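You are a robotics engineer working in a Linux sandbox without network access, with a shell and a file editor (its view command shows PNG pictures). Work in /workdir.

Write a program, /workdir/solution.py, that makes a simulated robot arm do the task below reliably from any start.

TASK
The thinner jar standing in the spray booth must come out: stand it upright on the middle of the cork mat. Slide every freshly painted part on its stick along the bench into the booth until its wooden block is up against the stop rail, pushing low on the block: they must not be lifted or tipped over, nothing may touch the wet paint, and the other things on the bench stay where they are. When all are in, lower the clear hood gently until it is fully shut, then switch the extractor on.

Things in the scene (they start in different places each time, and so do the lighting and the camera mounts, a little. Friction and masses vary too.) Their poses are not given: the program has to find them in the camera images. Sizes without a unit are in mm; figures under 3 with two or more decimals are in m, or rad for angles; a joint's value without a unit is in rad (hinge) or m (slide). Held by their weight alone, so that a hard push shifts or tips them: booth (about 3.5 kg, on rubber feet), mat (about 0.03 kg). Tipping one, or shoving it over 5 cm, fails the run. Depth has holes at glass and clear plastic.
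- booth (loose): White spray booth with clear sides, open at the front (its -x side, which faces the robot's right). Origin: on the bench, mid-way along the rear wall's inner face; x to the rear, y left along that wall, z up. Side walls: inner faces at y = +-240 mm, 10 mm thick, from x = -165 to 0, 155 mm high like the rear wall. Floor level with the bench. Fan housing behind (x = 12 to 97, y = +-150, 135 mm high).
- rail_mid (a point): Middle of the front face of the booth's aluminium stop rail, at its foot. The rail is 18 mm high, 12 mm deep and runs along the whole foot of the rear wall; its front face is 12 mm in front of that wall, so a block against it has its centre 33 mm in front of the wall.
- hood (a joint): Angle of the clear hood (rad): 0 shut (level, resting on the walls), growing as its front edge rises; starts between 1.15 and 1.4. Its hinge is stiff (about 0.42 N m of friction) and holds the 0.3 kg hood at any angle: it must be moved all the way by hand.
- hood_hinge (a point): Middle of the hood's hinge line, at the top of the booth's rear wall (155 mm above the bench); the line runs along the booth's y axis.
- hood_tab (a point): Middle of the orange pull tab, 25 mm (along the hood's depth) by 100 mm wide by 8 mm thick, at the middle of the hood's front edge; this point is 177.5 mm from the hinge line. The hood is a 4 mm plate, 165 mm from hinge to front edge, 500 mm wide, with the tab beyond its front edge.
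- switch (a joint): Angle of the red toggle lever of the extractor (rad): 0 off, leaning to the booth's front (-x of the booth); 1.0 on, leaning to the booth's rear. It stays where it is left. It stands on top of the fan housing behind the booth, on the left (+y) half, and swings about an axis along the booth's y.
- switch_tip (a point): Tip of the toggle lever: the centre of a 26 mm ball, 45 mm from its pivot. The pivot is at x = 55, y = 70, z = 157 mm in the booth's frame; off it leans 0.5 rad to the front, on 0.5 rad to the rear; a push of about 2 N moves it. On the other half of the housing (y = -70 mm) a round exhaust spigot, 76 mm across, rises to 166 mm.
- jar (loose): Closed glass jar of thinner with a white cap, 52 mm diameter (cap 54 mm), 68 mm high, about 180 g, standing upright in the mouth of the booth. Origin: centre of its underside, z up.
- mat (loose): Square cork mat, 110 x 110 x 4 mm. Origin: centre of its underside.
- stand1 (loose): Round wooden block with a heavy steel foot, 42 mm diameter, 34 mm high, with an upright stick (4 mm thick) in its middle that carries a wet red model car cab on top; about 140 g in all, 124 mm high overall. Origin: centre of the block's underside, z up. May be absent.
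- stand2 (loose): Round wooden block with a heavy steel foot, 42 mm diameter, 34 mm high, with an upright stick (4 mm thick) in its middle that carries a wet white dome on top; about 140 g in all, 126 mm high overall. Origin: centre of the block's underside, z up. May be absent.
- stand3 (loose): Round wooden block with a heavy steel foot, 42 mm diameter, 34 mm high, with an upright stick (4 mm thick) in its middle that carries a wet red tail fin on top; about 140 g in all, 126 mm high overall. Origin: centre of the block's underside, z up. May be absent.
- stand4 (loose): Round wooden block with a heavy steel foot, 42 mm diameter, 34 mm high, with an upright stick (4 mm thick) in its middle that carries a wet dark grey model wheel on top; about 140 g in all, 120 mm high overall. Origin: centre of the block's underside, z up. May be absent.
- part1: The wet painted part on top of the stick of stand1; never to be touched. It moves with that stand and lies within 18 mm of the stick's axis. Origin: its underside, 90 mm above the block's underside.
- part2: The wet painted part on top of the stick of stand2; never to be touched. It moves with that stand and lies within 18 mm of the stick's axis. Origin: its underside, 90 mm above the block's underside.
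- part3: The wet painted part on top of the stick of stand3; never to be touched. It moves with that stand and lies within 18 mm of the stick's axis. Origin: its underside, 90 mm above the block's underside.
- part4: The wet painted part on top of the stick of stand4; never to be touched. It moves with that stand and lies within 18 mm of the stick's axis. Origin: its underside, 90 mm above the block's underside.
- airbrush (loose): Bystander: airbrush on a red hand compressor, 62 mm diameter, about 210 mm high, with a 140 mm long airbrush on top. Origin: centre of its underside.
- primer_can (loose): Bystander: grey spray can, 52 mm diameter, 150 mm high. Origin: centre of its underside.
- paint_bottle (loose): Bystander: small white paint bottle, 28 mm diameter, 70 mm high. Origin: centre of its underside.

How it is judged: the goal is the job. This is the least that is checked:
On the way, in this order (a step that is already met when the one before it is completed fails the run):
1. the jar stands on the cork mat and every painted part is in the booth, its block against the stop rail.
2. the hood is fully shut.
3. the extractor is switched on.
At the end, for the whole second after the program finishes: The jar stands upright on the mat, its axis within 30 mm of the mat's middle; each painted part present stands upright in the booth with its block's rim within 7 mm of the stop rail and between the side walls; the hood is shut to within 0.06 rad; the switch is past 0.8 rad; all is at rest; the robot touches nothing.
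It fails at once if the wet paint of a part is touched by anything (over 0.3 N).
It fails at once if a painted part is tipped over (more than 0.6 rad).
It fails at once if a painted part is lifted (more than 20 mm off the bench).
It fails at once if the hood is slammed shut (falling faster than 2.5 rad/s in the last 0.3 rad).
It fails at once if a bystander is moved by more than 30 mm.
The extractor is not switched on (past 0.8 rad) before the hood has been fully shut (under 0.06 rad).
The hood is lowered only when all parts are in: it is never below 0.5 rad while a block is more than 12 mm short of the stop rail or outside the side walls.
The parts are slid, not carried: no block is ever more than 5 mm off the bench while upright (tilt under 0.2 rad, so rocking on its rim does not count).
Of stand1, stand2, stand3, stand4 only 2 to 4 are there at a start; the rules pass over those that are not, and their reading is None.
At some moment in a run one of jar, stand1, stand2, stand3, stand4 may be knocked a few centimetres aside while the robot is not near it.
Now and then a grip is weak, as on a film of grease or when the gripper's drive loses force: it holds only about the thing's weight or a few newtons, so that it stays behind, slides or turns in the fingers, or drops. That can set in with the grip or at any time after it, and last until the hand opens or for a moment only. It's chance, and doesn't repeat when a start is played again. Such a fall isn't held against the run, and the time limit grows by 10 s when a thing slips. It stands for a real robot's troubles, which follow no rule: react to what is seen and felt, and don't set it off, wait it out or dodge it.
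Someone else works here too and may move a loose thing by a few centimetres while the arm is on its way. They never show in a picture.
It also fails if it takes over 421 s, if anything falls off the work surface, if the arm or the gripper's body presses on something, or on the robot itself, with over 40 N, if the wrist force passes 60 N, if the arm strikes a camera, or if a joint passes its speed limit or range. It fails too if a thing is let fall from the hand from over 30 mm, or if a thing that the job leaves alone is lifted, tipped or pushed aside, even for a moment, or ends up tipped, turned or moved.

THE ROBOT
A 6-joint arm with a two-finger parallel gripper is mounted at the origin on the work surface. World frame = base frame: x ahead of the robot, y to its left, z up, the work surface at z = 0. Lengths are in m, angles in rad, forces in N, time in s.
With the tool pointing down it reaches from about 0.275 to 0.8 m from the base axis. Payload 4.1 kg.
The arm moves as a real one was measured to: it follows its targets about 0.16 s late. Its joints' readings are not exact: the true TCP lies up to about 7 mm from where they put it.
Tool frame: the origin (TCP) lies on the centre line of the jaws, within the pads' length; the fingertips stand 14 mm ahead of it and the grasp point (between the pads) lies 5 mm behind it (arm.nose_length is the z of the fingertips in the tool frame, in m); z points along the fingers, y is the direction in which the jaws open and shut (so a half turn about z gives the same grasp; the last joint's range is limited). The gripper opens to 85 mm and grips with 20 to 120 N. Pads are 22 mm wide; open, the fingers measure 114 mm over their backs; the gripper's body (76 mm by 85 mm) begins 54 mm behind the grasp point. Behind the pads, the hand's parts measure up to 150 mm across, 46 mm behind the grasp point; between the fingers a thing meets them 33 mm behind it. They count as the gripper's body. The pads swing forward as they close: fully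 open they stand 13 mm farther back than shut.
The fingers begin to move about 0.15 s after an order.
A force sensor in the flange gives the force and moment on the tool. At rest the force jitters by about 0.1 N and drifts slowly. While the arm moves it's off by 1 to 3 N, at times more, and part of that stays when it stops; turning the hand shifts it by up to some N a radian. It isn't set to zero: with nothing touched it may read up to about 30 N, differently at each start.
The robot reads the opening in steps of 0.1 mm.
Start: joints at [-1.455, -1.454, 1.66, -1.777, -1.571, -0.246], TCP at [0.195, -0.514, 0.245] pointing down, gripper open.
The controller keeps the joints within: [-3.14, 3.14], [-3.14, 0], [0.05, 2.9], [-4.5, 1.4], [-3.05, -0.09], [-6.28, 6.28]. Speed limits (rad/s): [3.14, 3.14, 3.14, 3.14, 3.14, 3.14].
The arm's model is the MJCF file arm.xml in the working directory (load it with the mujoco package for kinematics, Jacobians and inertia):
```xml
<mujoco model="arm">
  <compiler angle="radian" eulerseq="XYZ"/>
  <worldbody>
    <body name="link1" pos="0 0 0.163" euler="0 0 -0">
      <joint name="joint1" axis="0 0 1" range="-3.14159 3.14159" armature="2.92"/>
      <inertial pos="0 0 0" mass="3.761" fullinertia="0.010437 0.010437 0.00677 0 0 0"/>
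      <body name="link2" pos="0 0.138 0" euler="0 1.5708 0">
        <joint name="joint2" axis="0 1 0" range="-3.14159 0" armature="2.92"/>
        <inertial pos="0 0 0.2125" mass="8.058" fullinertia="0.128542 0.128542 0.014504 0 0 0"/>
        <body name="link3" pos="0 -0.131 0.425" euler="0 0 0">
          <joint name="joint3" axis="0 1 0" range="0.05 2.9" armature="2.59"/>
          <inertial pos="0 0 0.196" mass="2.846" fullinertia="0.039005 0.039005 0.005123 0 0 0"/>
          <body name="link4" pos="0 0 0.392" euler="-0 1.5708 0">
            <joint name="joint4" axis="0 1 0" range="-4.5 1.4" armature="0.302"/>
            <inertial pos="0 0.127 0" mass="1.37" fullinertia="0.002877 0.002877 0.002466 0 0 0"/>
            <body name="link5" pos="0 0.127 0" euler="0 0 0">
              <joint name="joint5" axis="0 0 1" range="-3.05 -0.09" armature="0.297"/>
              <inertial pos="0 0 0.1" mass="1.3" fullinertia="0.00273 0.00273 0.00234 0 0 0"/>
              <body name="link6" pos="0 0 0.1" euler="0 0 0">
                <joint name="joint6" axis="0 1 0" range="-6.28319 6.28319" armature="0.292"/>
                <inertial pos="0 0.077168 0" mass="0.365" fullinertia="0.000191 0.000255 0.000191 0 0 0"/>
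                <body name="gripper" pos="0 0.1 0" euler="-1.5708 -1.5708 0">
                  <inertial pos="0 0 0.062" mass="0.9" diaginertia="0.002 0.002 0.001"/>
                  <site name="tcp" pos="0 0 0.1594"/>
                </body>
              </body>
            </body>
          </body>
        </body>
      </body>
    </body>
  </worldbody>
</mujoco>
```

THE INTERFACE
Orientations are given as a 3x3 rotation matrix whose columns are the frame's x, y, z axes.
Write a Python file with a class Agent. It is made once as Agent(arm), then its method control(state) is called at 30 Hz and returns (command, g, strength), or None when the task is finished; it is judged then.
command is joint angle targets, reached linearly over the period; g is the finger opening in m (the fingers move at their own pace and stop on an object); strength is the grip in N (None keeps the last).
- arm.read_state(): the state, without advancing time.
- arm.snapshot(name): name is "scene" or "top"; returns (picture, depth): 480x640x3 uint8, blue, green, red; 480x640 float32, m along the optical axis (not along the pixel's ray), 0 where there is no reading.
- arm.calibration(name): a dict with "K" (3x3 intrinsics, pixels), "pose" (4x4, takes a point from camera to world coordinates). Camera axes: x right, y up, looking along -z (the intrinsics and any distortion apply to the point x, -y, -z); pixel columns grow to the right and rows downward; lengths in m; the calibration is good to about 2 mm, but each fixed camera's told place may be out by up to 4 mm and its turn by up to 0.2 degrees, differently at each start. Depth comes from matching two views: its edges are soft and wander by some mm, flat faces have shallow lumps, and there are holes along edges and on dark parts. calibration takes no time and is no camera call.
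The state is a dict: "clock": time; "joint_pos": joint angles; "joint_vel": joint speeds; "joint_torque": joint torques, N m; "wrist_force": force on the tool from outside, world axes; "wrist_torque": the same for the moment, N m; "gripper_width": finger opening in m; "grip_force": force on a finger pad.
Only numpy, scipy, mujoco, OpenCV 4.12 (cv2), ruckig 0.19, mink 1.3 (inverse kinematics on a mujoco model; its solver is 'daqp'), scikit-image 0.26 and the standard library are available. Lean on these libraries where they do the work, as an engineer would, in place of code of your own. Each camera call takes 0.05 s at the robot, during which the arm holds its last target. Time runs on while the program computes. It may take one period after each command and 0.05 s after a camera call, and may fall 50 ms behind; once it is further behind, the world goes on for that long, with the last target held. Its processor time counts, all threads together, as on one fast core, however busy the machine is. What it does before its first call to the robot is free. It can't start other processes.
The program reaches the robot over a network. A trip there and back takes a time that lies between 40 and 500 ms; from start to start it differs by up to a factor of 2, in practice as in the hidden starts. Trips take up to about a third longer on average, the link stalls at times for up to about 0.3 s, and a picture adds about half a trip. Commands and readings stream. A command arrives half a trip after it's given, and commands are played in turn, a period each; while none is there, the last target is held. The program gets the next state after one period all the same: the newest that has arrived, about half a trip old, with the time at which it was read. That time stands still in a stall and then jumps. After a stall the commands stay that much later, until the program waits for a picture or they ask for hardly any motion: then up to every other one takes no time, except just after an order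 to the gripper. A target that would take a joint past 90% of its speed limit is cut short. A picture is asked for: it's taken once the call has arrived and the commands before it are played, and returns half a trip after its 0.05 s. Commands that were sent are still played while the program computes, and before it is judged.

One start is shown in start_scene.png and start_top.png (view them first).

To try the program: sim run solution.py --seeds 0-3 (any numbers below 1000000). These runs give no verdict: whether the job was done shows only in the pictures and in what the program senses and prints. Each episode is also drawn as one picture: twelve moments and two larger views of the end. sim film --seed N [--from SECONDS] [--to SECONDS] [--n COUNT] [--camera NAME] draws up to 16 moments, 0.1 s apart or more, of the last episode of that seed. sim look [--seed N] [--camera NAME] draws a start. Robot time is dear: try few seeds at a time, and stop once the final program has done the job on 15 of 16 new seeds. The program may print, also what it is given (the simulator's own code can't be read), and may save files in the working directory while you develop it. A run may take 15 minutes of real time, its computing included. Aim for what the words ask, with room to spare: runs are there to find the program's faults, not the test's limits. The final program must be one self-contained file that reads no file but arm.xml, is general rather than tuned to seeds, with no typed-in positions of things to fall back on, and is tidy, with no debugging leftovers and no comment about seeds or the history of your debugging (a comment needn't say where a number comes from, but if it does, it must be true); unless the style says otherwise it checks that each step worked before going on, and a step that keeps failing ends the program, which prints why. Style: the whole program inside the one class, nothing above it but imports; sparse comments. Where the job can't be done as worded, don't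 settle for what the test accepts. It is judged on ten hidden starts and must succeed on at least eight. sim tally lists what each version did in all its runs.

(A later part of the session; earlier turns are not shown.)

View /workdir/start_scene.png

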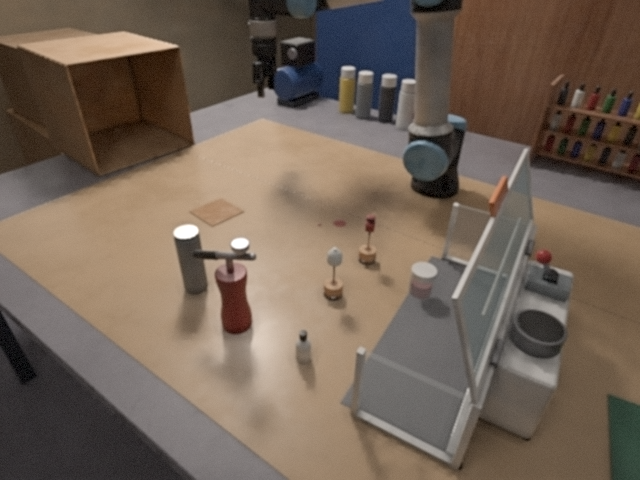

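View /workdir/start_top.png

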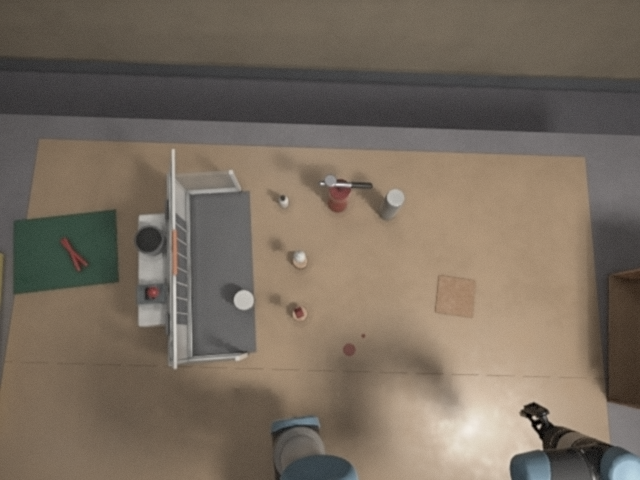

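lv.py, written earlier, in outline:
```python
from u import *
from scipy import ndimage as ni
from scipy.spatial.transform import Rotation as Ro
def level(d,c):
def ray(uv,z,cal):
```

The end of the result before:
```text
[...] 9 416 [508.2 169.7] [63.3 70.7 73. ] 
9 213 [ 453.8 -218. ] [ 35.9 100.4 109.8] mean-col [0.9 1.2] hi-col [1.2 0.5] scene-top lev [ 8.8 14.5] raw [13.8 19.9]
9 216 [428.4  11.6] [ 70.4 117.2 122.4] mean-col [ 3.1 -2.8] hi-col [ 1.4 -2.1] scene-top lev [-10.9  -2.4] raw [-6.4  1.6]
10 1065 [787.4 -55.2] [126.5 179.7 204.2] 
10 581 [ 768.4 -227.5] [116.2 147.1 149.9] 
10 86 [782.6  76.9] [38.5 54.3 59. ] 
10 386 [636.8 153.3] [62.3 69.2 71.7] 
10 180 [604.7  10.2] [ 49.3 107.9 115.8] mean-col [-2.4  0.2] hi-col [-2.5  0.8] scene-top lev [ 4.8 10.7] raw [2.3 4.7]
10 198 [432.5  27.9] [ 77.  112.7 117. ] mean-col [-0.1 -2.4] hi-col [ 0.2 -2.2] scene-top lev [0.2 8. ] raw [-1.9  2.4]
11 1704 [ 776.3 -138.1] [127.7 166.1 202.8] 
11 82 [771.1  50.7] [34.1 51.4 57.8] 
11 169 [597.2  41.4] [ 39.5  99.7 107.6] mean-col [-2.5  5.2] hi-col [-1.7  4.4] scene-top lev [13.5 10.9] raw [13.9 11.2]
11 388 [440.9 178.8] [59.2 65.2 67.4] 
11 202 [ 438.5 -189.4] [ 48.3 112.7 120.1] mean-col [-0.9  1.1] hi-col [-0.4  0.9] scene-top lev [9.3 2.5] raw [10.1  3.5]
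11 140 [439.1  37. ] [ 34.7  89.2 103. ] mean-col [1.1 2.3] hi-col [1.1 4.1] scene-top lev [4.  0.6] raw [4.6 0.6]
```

```bash
cd /workdir; cat > v.py <<'E'
from lv import *
from scipy.optimize import least_squares
import time
def tob(P,b):
    c,s=np.cos(b[2]),np.sin(b[2]); return (P-[b[0],b[1],0])@np.array([[c,-s,0],[s,c,0],[0,0,1]])
def box(P,lo,hi):
    q=np.maximum(np.array(lo)-P,P-np.array(hi)); return np.linalg.norm(np.maximum(q,0),axis=-1)+np.minimum(q.max(-1),0)
def sd(b,P):
    p=tob(P,b); r=np.hypot(p[:,0]-.055,p[:,1]+.07)-.038
    return np.min([box(p,(0,-.25,-1),(.012,.25,.155)),box(p,(0,-.15,-1),(.097,.15,.135)),np.maximum(r,p[:,2]-.166)],0)
def fit(b,P):
    for lim in (.03,.012):
        p=tob(P,b); Q=P[(abs(sd(b,P))<lim)&(p[:,2]>.03)&(p[:,2]<.15)&~((p[:,2]>.125)&(p[:,0]>.015)&(p[:,1]>.02))]; Q=Q[::max(1,len(Q)//2500)]
        b=least_squares(sd,b,args=(Q,),loss='cauchy',f_scale=.003).x
    return b
out=[]
for s in range(12):
    d=load(s); C={c:level(d,c) for c in('top','scene')}
    PP={c:np.vstack([cloud(a[1],C[c])[a[1]>0] for a in d[c]]) for c in C}
    im,dep=d['top'][0]; P=cloud(dep,C['top'])
    m=(dep>0)&(P[...,2]>.11)&(P[...,2]<.18)&(P[...,0]>.2)&(np.hypot(P[...,0],P[...,1])<.95)
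    l,n=ni.label(ni.binary_opening(m,iterations=3)); Q=P[l==np.bincount(l[l>0]).argmax()]
    (cx,cy),(w,h),a=cv2.minAreaRect(Q[:,:2].astype('f4')); a=np.radians(a)+(np.pi/2 if w>h else 0); 
    a=a if np.sin(a)>0 else a-np.pi
    b0=np.array([cx-.055*np.cos(a),cy-.055*np.sin(a),a])
    for c in PP: PP[c]=PP[c][(PP[c][:,2]>.02)&(np.hypot(*(PP[c][:,:2]-b0[:2]).T)<.32)]
    t=time.time();bt=fit(b0,PP['top']);t=time.time()-t; bs=fit(b0,PP['scene']); bb=fit(b0,np.vstack([PP['top'],PP['scene'][::3]]))
    hs=[]
    for c in PP:
        p=tob(PP[c],bb); r=np.hypot(p[:,0],p[:,2]-.155); k=(r>.14)&(r<.2)&(p[:,2]>.2)&(abs(p[:,1])<.2)
        hs+=[np.median(np.arctan2(p[k,2]-.155,-p[k,0])),k.sum()/1e3]
    print(s,round(w,3),round(h,3),bb*1e3,(b0-bb)*1e3,(bt-bb)*1e3,(bs-bb)*1e3,np.array(hs)*1e3,round(t,2))
    row=[]
    for c in C:
        o=cv2.resize(d[c][0][0],None,fx=2,fy=2,interpolation=cv2.INTER_CUBIC); a=hs[2]
        pts=np.array([[-.165,-.245,.155],[-.165,.245,.155],[-.165,-.245,0],[-.165,.245,0],[-.012,-.24,0],[-.012,.24,0],[-.012,0,0],[.097,.15,.135],[.097,-.15,.135],[.097,-.15,0],[.0334,.07,.1965],[.055,-.07,.166],[-.1775*np.cos(a),0,.155+.1775*np.sin(a)]])
        cc,ss=np.cos(bb[2]),np.sin(bb[2]); W=pts@np.array([[cc,ss,0],[-ss,cc,0],[0,0,1]])+[bb[0],bb[1],0]
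        for uv in proj(W,C[c]): cv2.circle(o,tuple((uv*2+.5).round().astype(int)),2,(0,255,0),-1)
        row.append(o[240:880,220:620] if c=='top' else o[300:940,660:1220])
    out.append(np.hstack(row))
cv2.imwrite('pics/top.png',np.vstack([np.hstack(out[i:i+2]) for i in (0,2)]))
E
python v.py
```

View /workdir/pics/top.png

```text
0 0.109 0.302 [ 562.2  327.1 1452. ] [ 9.6  0.9 12.2] [ 6.9 -2.4 18.8] [-0.4  0.9 -3.6] [1256.   130.  1267.5 5937. ] 0.07
1 0.318 0.106 [ 560.7  361.1 1672.1] [-7.8 -3.7  9.3] [0.2 0.7 3.5] [ 1.2 -5.2 12.5] [1242.2  444.  1219.4 3466. ] 0.07
2 0.101 0.303 [ 549.9  331.4 1474.6] [ 3.2 -2.1  5.6] [ 4.1 -0.1  4.9] [-0.2 -0.2 -1.4] [1293.3   65.  1307.4 4204. ] 0.04
3 0.288 0.083 [ 543.3  329.7 1587.8] [-1.7  4.1 15.1] [ 1.9 -0.4 -4.4] [ 0.3 -0.4  6.6] [1358.9  787.  1385.8 3219. ] 0.07
4 0.097 0.298 [ 578.8  338.9 1468.4] [ 0.5 -0.3  1.2] [ -3.   -1.8 -23.5] [0.3 0.3 3.7] [1292.2   87.  1299.6 4236. ] 0.06
5 0.11 0.303 [ 572.9  350.9 1515.9] [  0.3  -1.6 -11.2] [ 0.5 -0.5 -6. ] [ 0.5 -0.5  9.5] [1242.   180.  1261.1 4535. ] 0.04
6 0.078 0.296 [ 562.9  335.7 1540. ] [-0.3 12.   6.4] [-4.9  0.8  6.2] [ 0.1  9.3 -3. ] [1378.7  906.  1384.3 3803. ] 0.05
7 0.076 0.292 [ 562.4  353.7 1512.9] [-2.1 10.  13.4] [ 0.5 -0.1  1.9] [ -0.4   1.9 -10.2] [1370.  1095.  1401.1 4404. ] 0.05
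8 0.299 0.104 [ 554.8  353.8 1663. ] [  1.6  -1.3 -26.7] [  1.7  -0.1 -22.6] [ -1.2   4.5 -14.7] [1213.2 1052.  1233.8 3377. ] 0.05
9 0.3 0.107 [ 569.8  330.4 1635.6] [ 9.8  0.  -3.8] [12.3  0.4 -3.9] [-0.  -0.2  3.9] [1207.8  959.  1204.2 4044. ] 0.05
10 0.114 0.303 [ 581.2  325.  1509.3] [ -0.8  -3.5 -16.2] [ -0.7  -4.9 -26.7] [ -0.8   4.4 -19. ] [1188.3  904.  1239.7 4812. ] 0.05
11 0.099 0.292 [ 543.7  337.3 1459.9] [-0.7  1.4 29.7] [0.7 0.2 1.5] [-0.  -0.3  0.7] [1290.7  107.  1295.3 4409. ] 0.05
```

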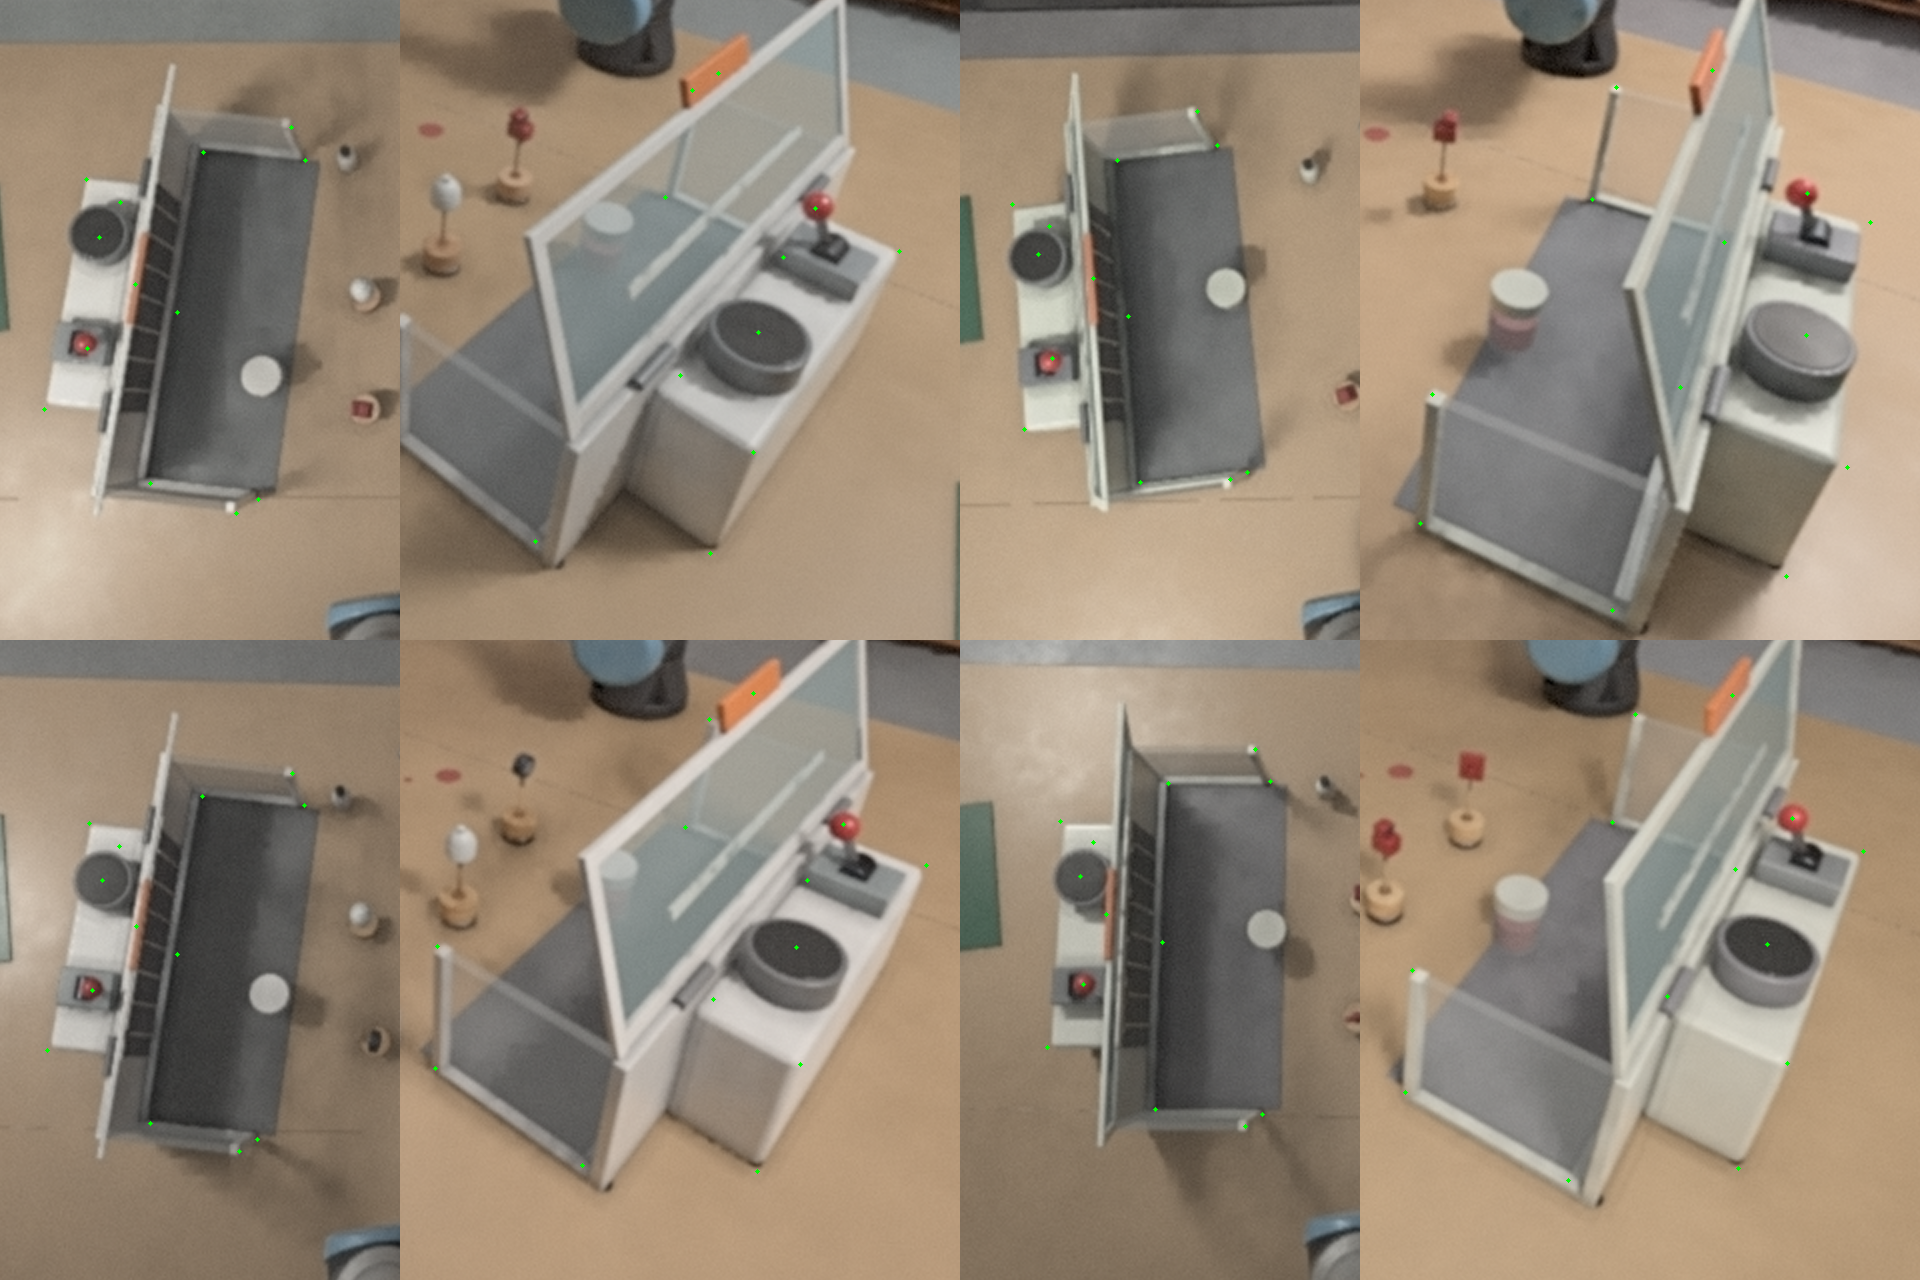

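```bash
cd /workdir; cat > exp.py <<'E'
import numpy as np, mujoco, mink, pickle
from scipy.spatial.transform import Rotation as Ro
class Agent:
    def __init__(s, arm):
        s.arm=arm; s.m=mujoco.MjModel.from_xml_path('arm.xml'); s.c=mink.Configuration(s.m); s.d=mujoco.MjData(s.m)
        s.t=mink.FrameTask('tcp','site',1,.5); s.job=s.run(); s.log=[]; s.tag=0
    def fk(s,q):
        s.d.qpos[:]=q; mujoco.mj_kinematics(s.m,s.d); return s.d.site_xpos[0].copy(), s.d.site_xmat[0].reshape(3,3).copy()
    def go(s,p,R):
        s.t.set_target(mink.SE3.from_rotation_and_translation(mink.SO3.from_matrix(R),p))
        for i in range(3): s.c.integrate_inplace(mink.solve_ik(s.c,[s.t],1,'daqp',damping=1e-8,limits=[]),1)
        s.p,s.R=p,R; return s.c.q.copy()
    def move(s,p,R,T):
        p0,R0=s.p,s.R; rv=Ro.from_matrix(R@R0.T).as_rotvec()
        for u in np.linspace(0,1,int(T*30)):
            u=u**3*(10-15*u+6*u*u); yield s.go(p0+u*(np.array(p)-p0),Ro.from_rotvec(u*rv).as_matrix()@R0)
    def wait(s,T):
        for i in range(int(T*30)): yield s.c.q.copy()
    def run(s):
        s.c.update(s.st['joint_pos']); s.p,s.R=s.fk(s.st['joint_pos']); print(s.R)
        a=np.radians(55); z=np.array([0,np.cos(a),-np.sin(a)]); y=np.array([1.,0,0])*np.sign(s.R[0,1]); R=np.c_[np.cross(y,z),y,z]
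        for k,(x,yy) in enumerate(((.58,-.26),(.43,-.26),(.43,0.0))):
            yield from s.move((x,yy,.18),R,2)
            yield from s.move((x,yy,.028),R,2)
            if k==0: 
                yield from s.wait(.5); s.pics=[s.arm.snapshot(c) for c in ('top','scene')]
            yield from s.wait(1); s.tag=k+1
            f0=s.st['wrist_force']
            while s.st['wrist_force'][2]-f0[2]<3 and s.p[2]>.005: yield s.go(s.p-[0,0,.003/30],R)
            yield from s.wait(1)
            yield from s.move(s.p+[0,0,.006],R,.5); yield from s.wait(1); s.tag=0
            yield from s.move((x,yy,.18),R,1.5)
    def control(s,st):
        s.st=st
        try: q=next(s.job)
        except StopIteration:
            pickle.dump((np.array(s.log),s.pics),open('/workdir/data/exp.pkl','wb')); return None
        s.log.append([s.tag,st['clock'],*s.p,*s.fk(st['joint_pos'])[0],*st['wrist_force'],st['gripper_width']])
        return q,.03,20
E
sim run exp.py --seeds 7-7
cat > v.py <<'E'
import pickle,numpy as np,cv2
np.set_printoptions(precision=2,suppress=True,linewidth=200,threshold=100000)
L,p=pickle.load(open('data/exp.pkl','rb'))
for k in (1,2,3):
    A=L[L[:,0]==k]; print(np.c_[A[:,1],A[:,4]*1e3,A[:,7]*1e3,(A[:,5:7]-A[:,2:4])*1e3,A[:,8:11]-A[0,8:11],A[:,11]*1e3][::4])
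cv2.imwrite('pics/top.png',np.hstack([cv2.resize(p[0][0][160:400,280:600],None,fx=3,fy=3,interpolation=2),cv2.resize(p[1][0][40:280,100:420],None,fx=3,fy=3,interpolation=2)]))
E
python v.py; python -c "import matplotlib"
```

View /workdir/pics/top.png

```text
seed 7: stopped at 3.88 s: the force at the wrist passed 60 N (3.88 s)
  peaks (forces smoothed over 0.04 s; joint_speed as a share of its limit): {'wrist_N': 61.8, 'joint_speed': 0.28}
  printed:
    [[ 3.53958276e-01 -9.35261214e-01 -6.12278812e-06]
     [-9.35261214e-01 -3.53958276e-01 -9.99532826e-06]
     [ 7.18103132e-06  9.26433541e-06 -1.00000000e+00]]
seed 7 drawn, picture: /workdir/pics/film_13_7.png
1 run
Traceback (most recent call last):
  File "/workdir/v.py", line 3, in <module>
    L,p=pickle.load(open('data/exp.pkl','rb'))
                    ~~~~^^^^^^^^^^^^^^^^^^^^^
FileNotFoundError: [Errno 2] No such file or directory: 'data/exp.pkl'
Traceback (most recent call last):
  File "<string>", line 1, in <module>
    import matplotlib
ModuleNotFoundError: No module named 'matplotlib'
```

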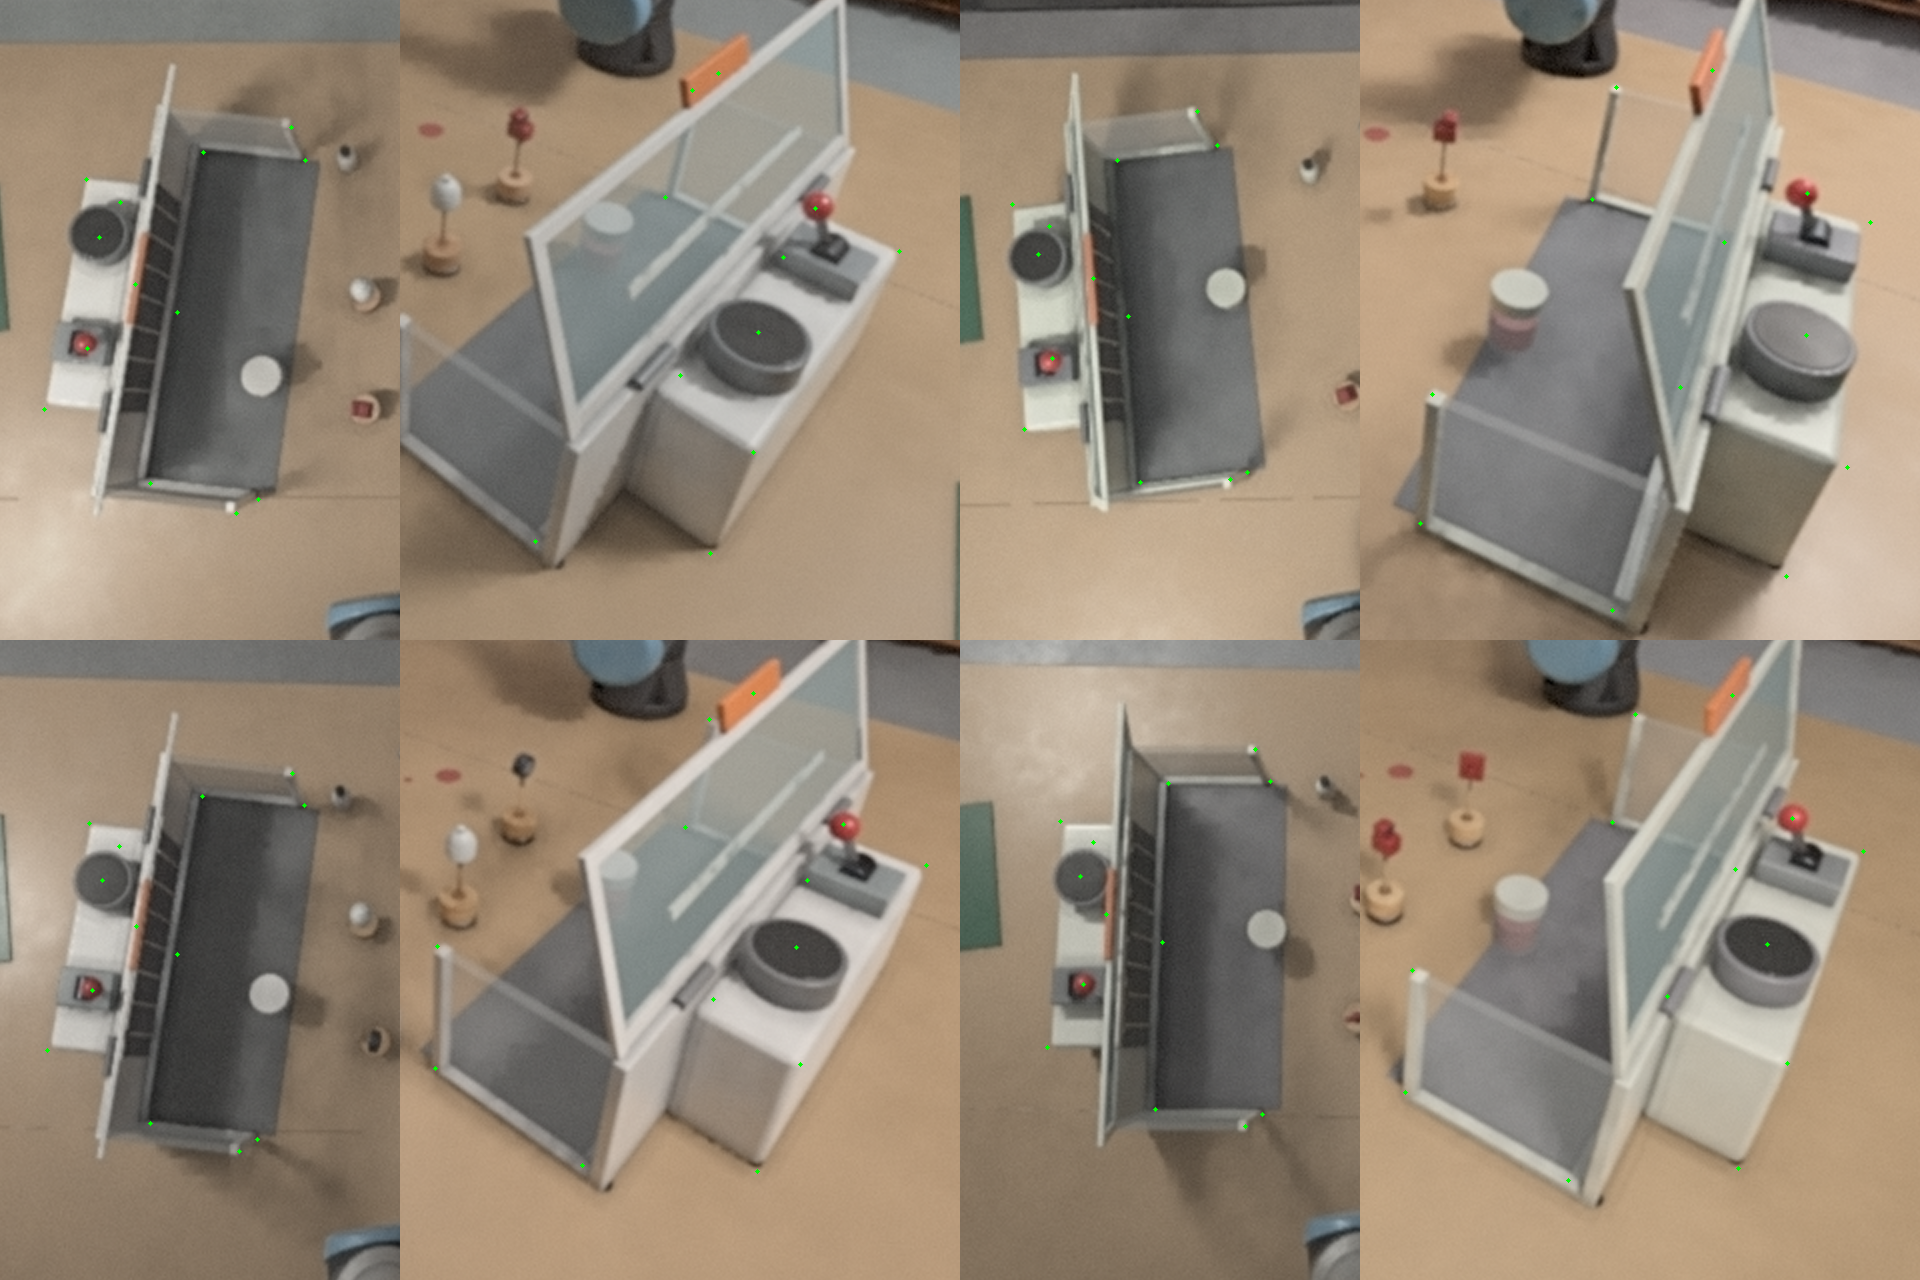

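View /workdir/pics/film_13_7.png

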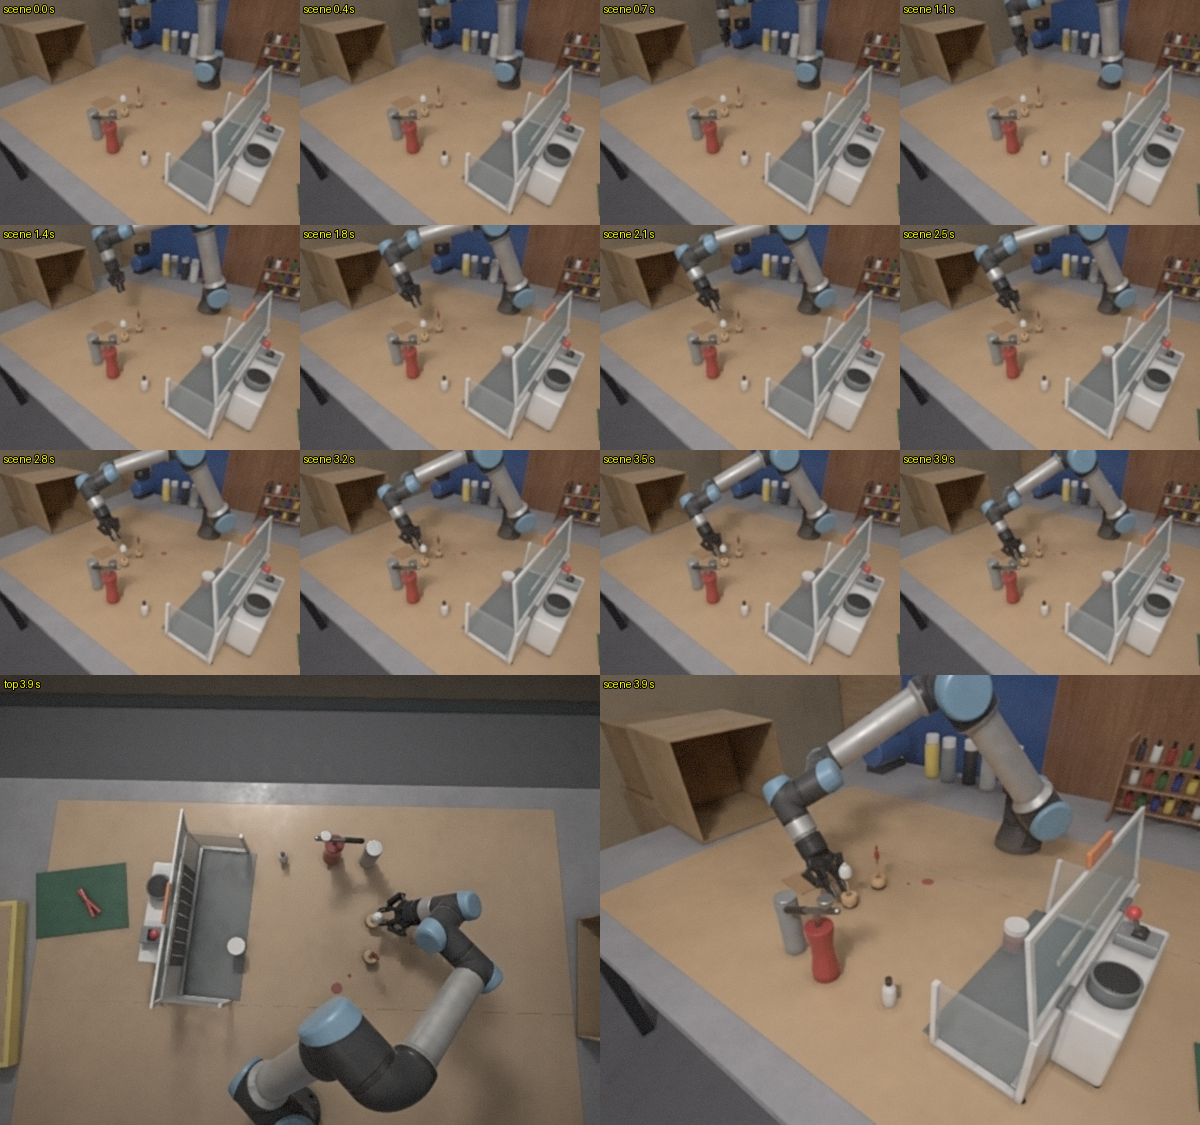

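```bash
cd /workdir; sed -i 's/((.58,-.26),(.43,-.26),(.43,0.0))/((.58,-.31),(.43,-.31),(.58,0.12))/; s/\.18)/.2)/g' exp.py; sim run exp.py --seeds 7-7; python v.py
```

```text
seed 7: ran (42.56 s)
  peaks (forces smoothed over 0.04 s; joint_speed as a share of its limit): {'wrist_N': 23.7, 'joint_speed': 0.27}; upsets: ['stand2 knocked at 33.3 s']
  printed:
    [[ 3.53958276e-01 -9.35261214e-01 -6.12278812e-06]
     [-9.35261214e-01 -3.53958276e-01 -9.99532826e-06]
     [ 7.18103132e-06  9.26433541e-06 -1.00000000e+00]]
seed 7 drawn, picture: /workdir/pics/film_14_7.png
1 run
[[ 6.28 27.9  28.    0.    0.    0.    0.    0.   29.95]
 [ 6.42 27.5  28.    0.    0.   -0.26 -0.24 -0.1  29.95]
 [ 6.54 27.1  28.    0.    0.    0.13 -0.26 -0.48 29.95]
 [ 6.68 26.7  27.94  0.01 -0.   -0.03 -0.18 -0.05 29.95]
 [ 6.82 26.3  27.62  0.    0.    0.23 -0.14  0.13 29.95]
 [ 6.93 25.9  27.29  0.    0.    0.07 -0.47 -0.13 29.95]
 [ 7.08 25.5  26.87 -0.   -0.01  0.29 -0.43 -0.06 29.95]
 [ 7.22 25.1  26.45  0.    0.    0.16 -0.02  0.48 29.95]
 [ 7.35 24.7  26.05  0.   -0.01  0.32  0.1   0.03 29.95]
 [ 7.47 24.3  25.67 -0.   -0.    0.3   0.36  0.13 29.95]
 [ 7.62 23.9  25.25  0.    0.   -0.05  0.17  0.24 29.95]
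 [ 7.74 23.5  24.87 -0.    0.01  0.19  0.12  0.29 29.95]
 [ 7.88 23.1  24.45  0.    0.   -0.01  0.36  0.66 29.95]
 [ 8.01 22.7  24.07 -0.   -0.   -0.14 -0.06  0.62 29.95]
 [ 8.15 22.3  23.65  0.    0.   -0.04  0.21 -0.22 29.95]
 [ 8.28 21.9  23.25 -0.   -0.    0.22 -0.36 -0.12 29.95]
 [ 8.4  21.5  22.89 -0.   -0.    0.25 -0.52 -0.15 29.95]
 [ 8.54 21.1  22.47  0.    0.    0.31 -0.61  0.12 29.95]
 [ 8.68 20.7  22.04  0.    0.    0.05 -0.7  -0.27 29.95]
 [ 8.8  20.3  21.7   0.    0.    0.18 -0.47 -0.46 29.95]
 [ 8.95 19.9  21.24  0.    0.    0.24 -0.65 -0.25 29.95]
 [ 9.07 19.5  20.88  0.    0.    0.32  0.25 -0.37 29.95]
 [ 9.22 19.1  20.45 -0.   -0.    0.14 -0.25 -0.33 29.95]
 [ 9.35 18.7  20.05  0.    0.   -0.02 -0.1  -0.39 29.95]
 [ 9.47 18.3  19.67  0.    0.   -0.28 -0.06 -0.24 29.95]
 [ 9.62 17.9  19.25  0.    0.   -0.19  0.49 -0.15 29.95]
 [ 9.75 17.5  18.85  0.    0.   -0.32  0.23  0.05 29.95]
 [ 9.88 17.1  18.44  0.    0.   -0.06 -0.18  0.04 29.95]
 [10.01 16.7  18.07 -0.   -0.    0.06  0.3   0.13 29.95]
 [10.15 16.3  17.65 -0.   -0.01 -0.3  -0.05 -0.27 29.95]
 [10.28 15.9  17.29  0.01 -0.   -0.12  0.43  0.64 29.95]
 [10.41 15.7  17.09  0.04 -0.02 -1.02  0.3   4.12 29.95]
 [10.55 15.7  16.94  0.07 -0.04 -2.34  0.67  8.07 30.06]
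 [10.68 15.7  16.81  0.09 -0.05 -3.74  1.35 11.9  30.06]
 [10.81 15.7  16.74  0.1  -0.06 -4.31  1.48 13.55 30.06]
 [10.94 15.7  16.74  0.1  -0.06 -4.17  1.55 13.95 30.06]
 [11.07 15.7  16.74  0.11 -0.06 -4.12  1.76 13.89 30.06]
 [11.22 15.7  16.73  0.11 -0.06 -4.25  1.49 13.97 30.06]
 [11.33 15.7  16.73  0.11 -0.06 -4.36  1.38 14.14 30.06]
 [11.37 16.12 16.73  0.11 -0.06 -4.39  1.54 14.02 30.06]
 [11.37 18.7  16.73  0.11 -0.06 -4.39  1.54 14.02 30.06]
 [11.75 21.28 16.73  0.11 -0.06 -4.23  1.72 14.19 30.06]
 [11.88 21.7  16.73  0.11 -0.06 -4.39  1.78 14.17 30.06]
 [12.01 21.7  16.84  0.08 -0.04 -3.15  1.38 10.69 30.06]
 [12.14 21.7  17.65  0.   -0.01  0.04  0.29 -0.76 29.95]
 [12.28 21.7  19.95  0.01 -0.01  1.17 -0.46 -0.63 29.95]
 [12.41 21.7  21.34  0.02 -0.02 -0.03 -0.17 -0.45 29.95]
 [12.54 21.7  21.64  0.02 -0.02 -0.26 -0.3  -0.68 29.95]
 [12.68 21.7  21.69  0.    0.    0.18  0.18 -0.6  29.95]
 [12.81 21.7  21.7  -0.   -0.    0.07  0.05 -0.56 29.95]]
[[19.38 27.9  28.   -0.    0.    0.    0.    0.   29.95]
 [19.52 27.5  28.   -0.    0.   -0.06  0.07 -0.24 29.95]
 [19.64 27.1  28.   -0.    0.   -0.64 -0.02  0.08 29.95]
 [19.78 26.7  27.94  0.   -0.01 -0.07  0.08 -0.26 29.95]
 [19.92 26.3  27.65  0.   -0.01 -0.09  0.4   0.01 29.95]
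 [20.05 25.9  27.27  0.    0.    0.28  0.14  0.25 29.95]
 [20.18 25.5  26.87 -0.    0.    0.41  0.41  0.1  29.95]
 [20.31 25.1  26.5  -0.    0.    0.52  0.6   0.02 29.95]
 [20.43 24.7  26.12  0.   -0.    0.41  0.12 -0.19 29.95]
 [20.58 24.3  25.67  0.   -0.    0.03  0.34  0.18 29.95]
 [20.71 23.9  25.3   0.   -0.   -0.39  0.14  0.32 29.95]
 [20.85 23.5  24.87  0.   -0.    0.32  0.43  0.6  29.95]
 [20.98 23.1  24.5   0.   -0.    0.17  0.32  0.7  29.95]
 [21.12 22.7  24.07  0.   -0.   -0.4   0.34  0.28 29.95]
 [21.25 22.3  23.67  0.   -0.   -0.26  0.22  0.87 29.95]
 [21.37 21.9  23.32  0.    0.    0.13  0.16  0.57 29.95]
 [21.51 21.5  22.9   0.   -0.   -0.29  0.32  0.68 29.95]
 [21.64 21.1  22.5  -0.    0.   -0.21  0.56  0.34 29.95]
 [21.78 20.7  22.07  0.   -0.    0.17  0.43  0.23 29.95]
 [21.91 20.3  21.7   0.   -0.    0.4   0.73  0.06 29.95]
 [22.05 19.9  21.27  0.   -0.    0.42  0.26  0.37 29.95]
 [22.18 19.5  20.9   0.   -0.    0.18  0.72 -0.38 29.95]
 [22.31 19.1  20.5  -0.    0.    0.28  0.52  0.36 29.95]
 [22.44 18.7  20.1   0.   -0.    0.6   0.21  0.48 29.95]
 [22.58 18.3  19.67  0.   -0.    0.15  0.74  0.18 29.95]
 [22.72 17.9  19.27 -0.    0.    0.42  0.8   0.08 29.95]
 [22.84 17.5  18.9   0.   -0.    0.98  0.85  0.35 29.95]
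 [22.98 17.1  18.47  0.    0.    0.02  0.26  0.3  29.95]
 [23.11 16.7  18.09 -0.    0.    0.47  0.68  0.06 29.95]
 [23.23 16.3  17.72  0.    0.    0.45  0.89  0.07 29.95]
 [23.38 15.9  17.27 -0.    0.   -0.11  0.72 -0.37 29.95]
 [23.51 15.5  16.9   0.    0.   -0.23  0.77 -0.12 29.95]
 [23.65 15.2  16.63  0.03 -0.02 -0.85  0.85  4.57 29.95]
 [23.77 15.2  16.47  0.05 -0.04 -1.27  1.15  9.32 30.06]
 [23.92 15.2  16.31  0.07 -0.06 -2.98  1.59 14.66 30.06]
 [24.05 15.2  16.2   0.08 -0.07 -4.02  2.06 18.8  30.06]
 [24.18 15.2  16.18  0.08 -0.08 -4.05  2.18 19.29 30.06]
 [24.31 15.2  16.18  0.09 -0.07 -4.13  2.2  19.37 30.06]
 [24.44 15.2  16.18  0.09 -0.07 -4.26  2.41 19.57 30.06]
 [24.57 15.2  16.18  0.09 -0.07 -4.22  2.04 19.53 30.06]
 [24.72 15.34 16.18  0.09 -0.08 -4.17  2.23 19.51 30.06]
 [24.84 17.41 16.18  0.09 -0.08 -4.07  2.4  19.22 30.06]
 [24.98 20.33 16.18  0.09 -0.07 -4.47  2.28 19.17 30.06]
 [25.11 21.2  16.24  0.08 -0.07 -3.57  1.97 17.16 30.06]
 [25.25 21.2  16.97  0.02 -0.01 -0.21  1.27 -0.16 29.95]
 [25.38 21.2  19.02  0.   -0.01  0.53  0.62  0.8  29.95]
 [25.51 21.2  20.68  0.02 -0.03 -0.03  0.52  1.06 29.95]
 [25.63 21.2  21.1   0.01 -0.01 -0.18  0.25  0.69 29.95]
 [25.77 21.2  21.18  0.   -0.   -0.14  0.23  0.84 29.95]
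 [25.9  21.2  21.2   0.    0.   -0.24  0.43  0.87 29.95]
 [26.05 21.2  21.2   0.   -0.    0.06  0.19  0.95 29.95]]
[[ 32.65  27.9   28.    -0.     0.01   0.     0.     0.    29.95]
 [ 32.78  27.5   28.    -0.    -0.    -0.07  -0.37   0.05  29.95]
 [ 32.91  27.1   28.    -0.    -0.    -0.27  -0.35   0.08  29.95]
 [ 33.04  26.7   27.96   0.     0.     0.2   -0.14  -0.4   29.95]
 [ 33.18  26.3   27.65   0.    -0.     0.02  -0.41   0.05  29.95]
 [ 33.32  25.9   27.26  -0.    -0.     0.36  -0.43   0.4   29.95]
 [ 33.45  25.5   26.87   0.    -0.     0.84  -0.09  -0.23  29.95]
 [ 33.57  25.1   26.52   0.     0.     0.51  -0.63   0.05  29.95]
 [ 33.7   24.7   26.12   0.     0.     0.34  -0.53   0.11  29.95]
 [ 33.84  24.3   25.7   -0.    -0.     0.44  -0.37  -0.35  29.95]
 [ 33.98  23.9   25.3   -0.    -0.     0.29  -0.57  -0.62  29.95]
 [ 34.11  23.5   24.89  -0.     0.01   0.34  -0.24  -0.13  29.95]
 [ 34.25  23.1   24.47  -0.    -0.     0.23  -0.59   0.05  29.95]
 [ 34.38  22.7   24.07   0.    -0.     0.29  -0.8   -0.53  29.95]
 [ 34.51  22.3   23.7    0.    -0.     0.63  -0.18  -0.28  29.95]
 [ 34.64  21.9   23.3   -0.     0.01   0.35  -0.42  -0.57  29.95]
 [ 34.78  21.5   22.87   0.    -0.    -0.15  -0.2   -0.52  29.95]
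 [ 34.92  21.1   22.47  -0.    -0.    -0.2   -0.66  -0.89  29.95]
 [ 35.04  20.7   22.09  -0.     0.    -0.05  -0.88  -0.97  29.95]
 [ 35.17  20.3   21.72  -0.     0.01   0.09  -1.    -1.01  29.95]
 [ 35.32  19.9   21.28   0.     0.    -0.1   -0.92  -0.67  29.95]
 [ 35.43  19.5   20.92  -0.    -0.    -0.11  -1.22  -0.74  29.95]
 [ 35.58  19.1   20.5    0.    -0.    -0.14  -1.01  -0.56  29.95]
 [ 35.71  18.7   20.1   -0.    -0.    -0.25  -1.09  -0.67  29.95]
 [ 35.84  18.3   19.69  -0.    -0.     0.04  -0.88  -0.68  29.95]
 [ 35.98  17.9   19.3    0.    -0.    -0.28  -0.9   -1.26  29.95]
 [ 36.11  17.5   18.9    0.    -0.     0.01  -0.9   -0.64  29.95]
 [ 36.24  17.1   18.5    0.    -0.     0.19  -1.3   -0.78  29.95]
 [ 36.38  16.7   18.07  -0.     0.01  -0.17  -0.56  -0.64  29.95]
 [ 36.52  16.3   17.67   0.    -0.    -0.11  -0.36  -0.83  29.95]
 [ 36.65  15.9   17.27   0.    -0.    -0.26  -1.23  -0.74  29.95]
 [ 36.77  15.5   16.9    0.     0.     0.02  -0.67  -0.61  29.95]
 [ 36.92  15.1   16.54   0.04   0.01  -0.94  -1.06   1.64  29.95]
 [ 37.05  15.    16.34   0.1    0.02  -3.33  -1.97   6.4   30.06]
 [ 37.17  15.    16.19   0.15   0.02  -5.74  -3.06  11.48  30.06]
 [ 37.31  15.    16.04   0.21   0.03  -8.84  -4.34  17.28  30.06]
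 [ 37.43  15.    15.98   0.23   0.03 -10.07  -4.61  19.33  30.06]
 [ 37.58  15.    15.97   0.24   0.03 -10.41  -4.67  20.03  30.06]
 [ 37.71  15.    15.97   0.24   0.03 -10.39  -5.01  20.03  30.06]
 [ 37.85  15.    15.97   0.24   0.03 -10.57  -4.85  20.2   30.06]
 [ 37.98  15.    15.97   0.24   0.03 -10.42  -4.96  20.1   30.06]
 [ 38.11  15.87  15.97   0.24   0.03 -10.32  -4.67  20.19  30.06]
 [ 38.25  18.79  15.97   0.24   0.03 -10.57  -5.04  20.03  30.06]
 [ 38.38  20.86  15.97   0.24   0.03 -10.58  -4.56  19.8   30.06]
 [ 38.52  21.    16.26   0.14   0.02  -5.09  -2.26   8.19  30.06]
 [ 38.63  21.    17.45   0.    -0.01   0.59  -0.58  -0.86  29.95]
 [ 38.77  21.    19.86   0.03  -0.01   1.02  -0.33  -0.04  29.95]
 [ 38.91  21.    20.78   0.02  -0.     0.79  -0.08  -0.22  29.95]
 [ 39.04  21.    20.97   0.01  -0.     1.13  -0.36  -0.83  29.95]
 [ 39.17  21.    21.     0.    -0.     0.85  -0.31  -0.59  29.95]
 [ 39.32  21.    21.     0.     0.     0.85  -0.14  -0.7   29.95]
 [ 39.44  21.    21.     0.    -0.     0.59  -0.43  -0.87  29.95]]
```

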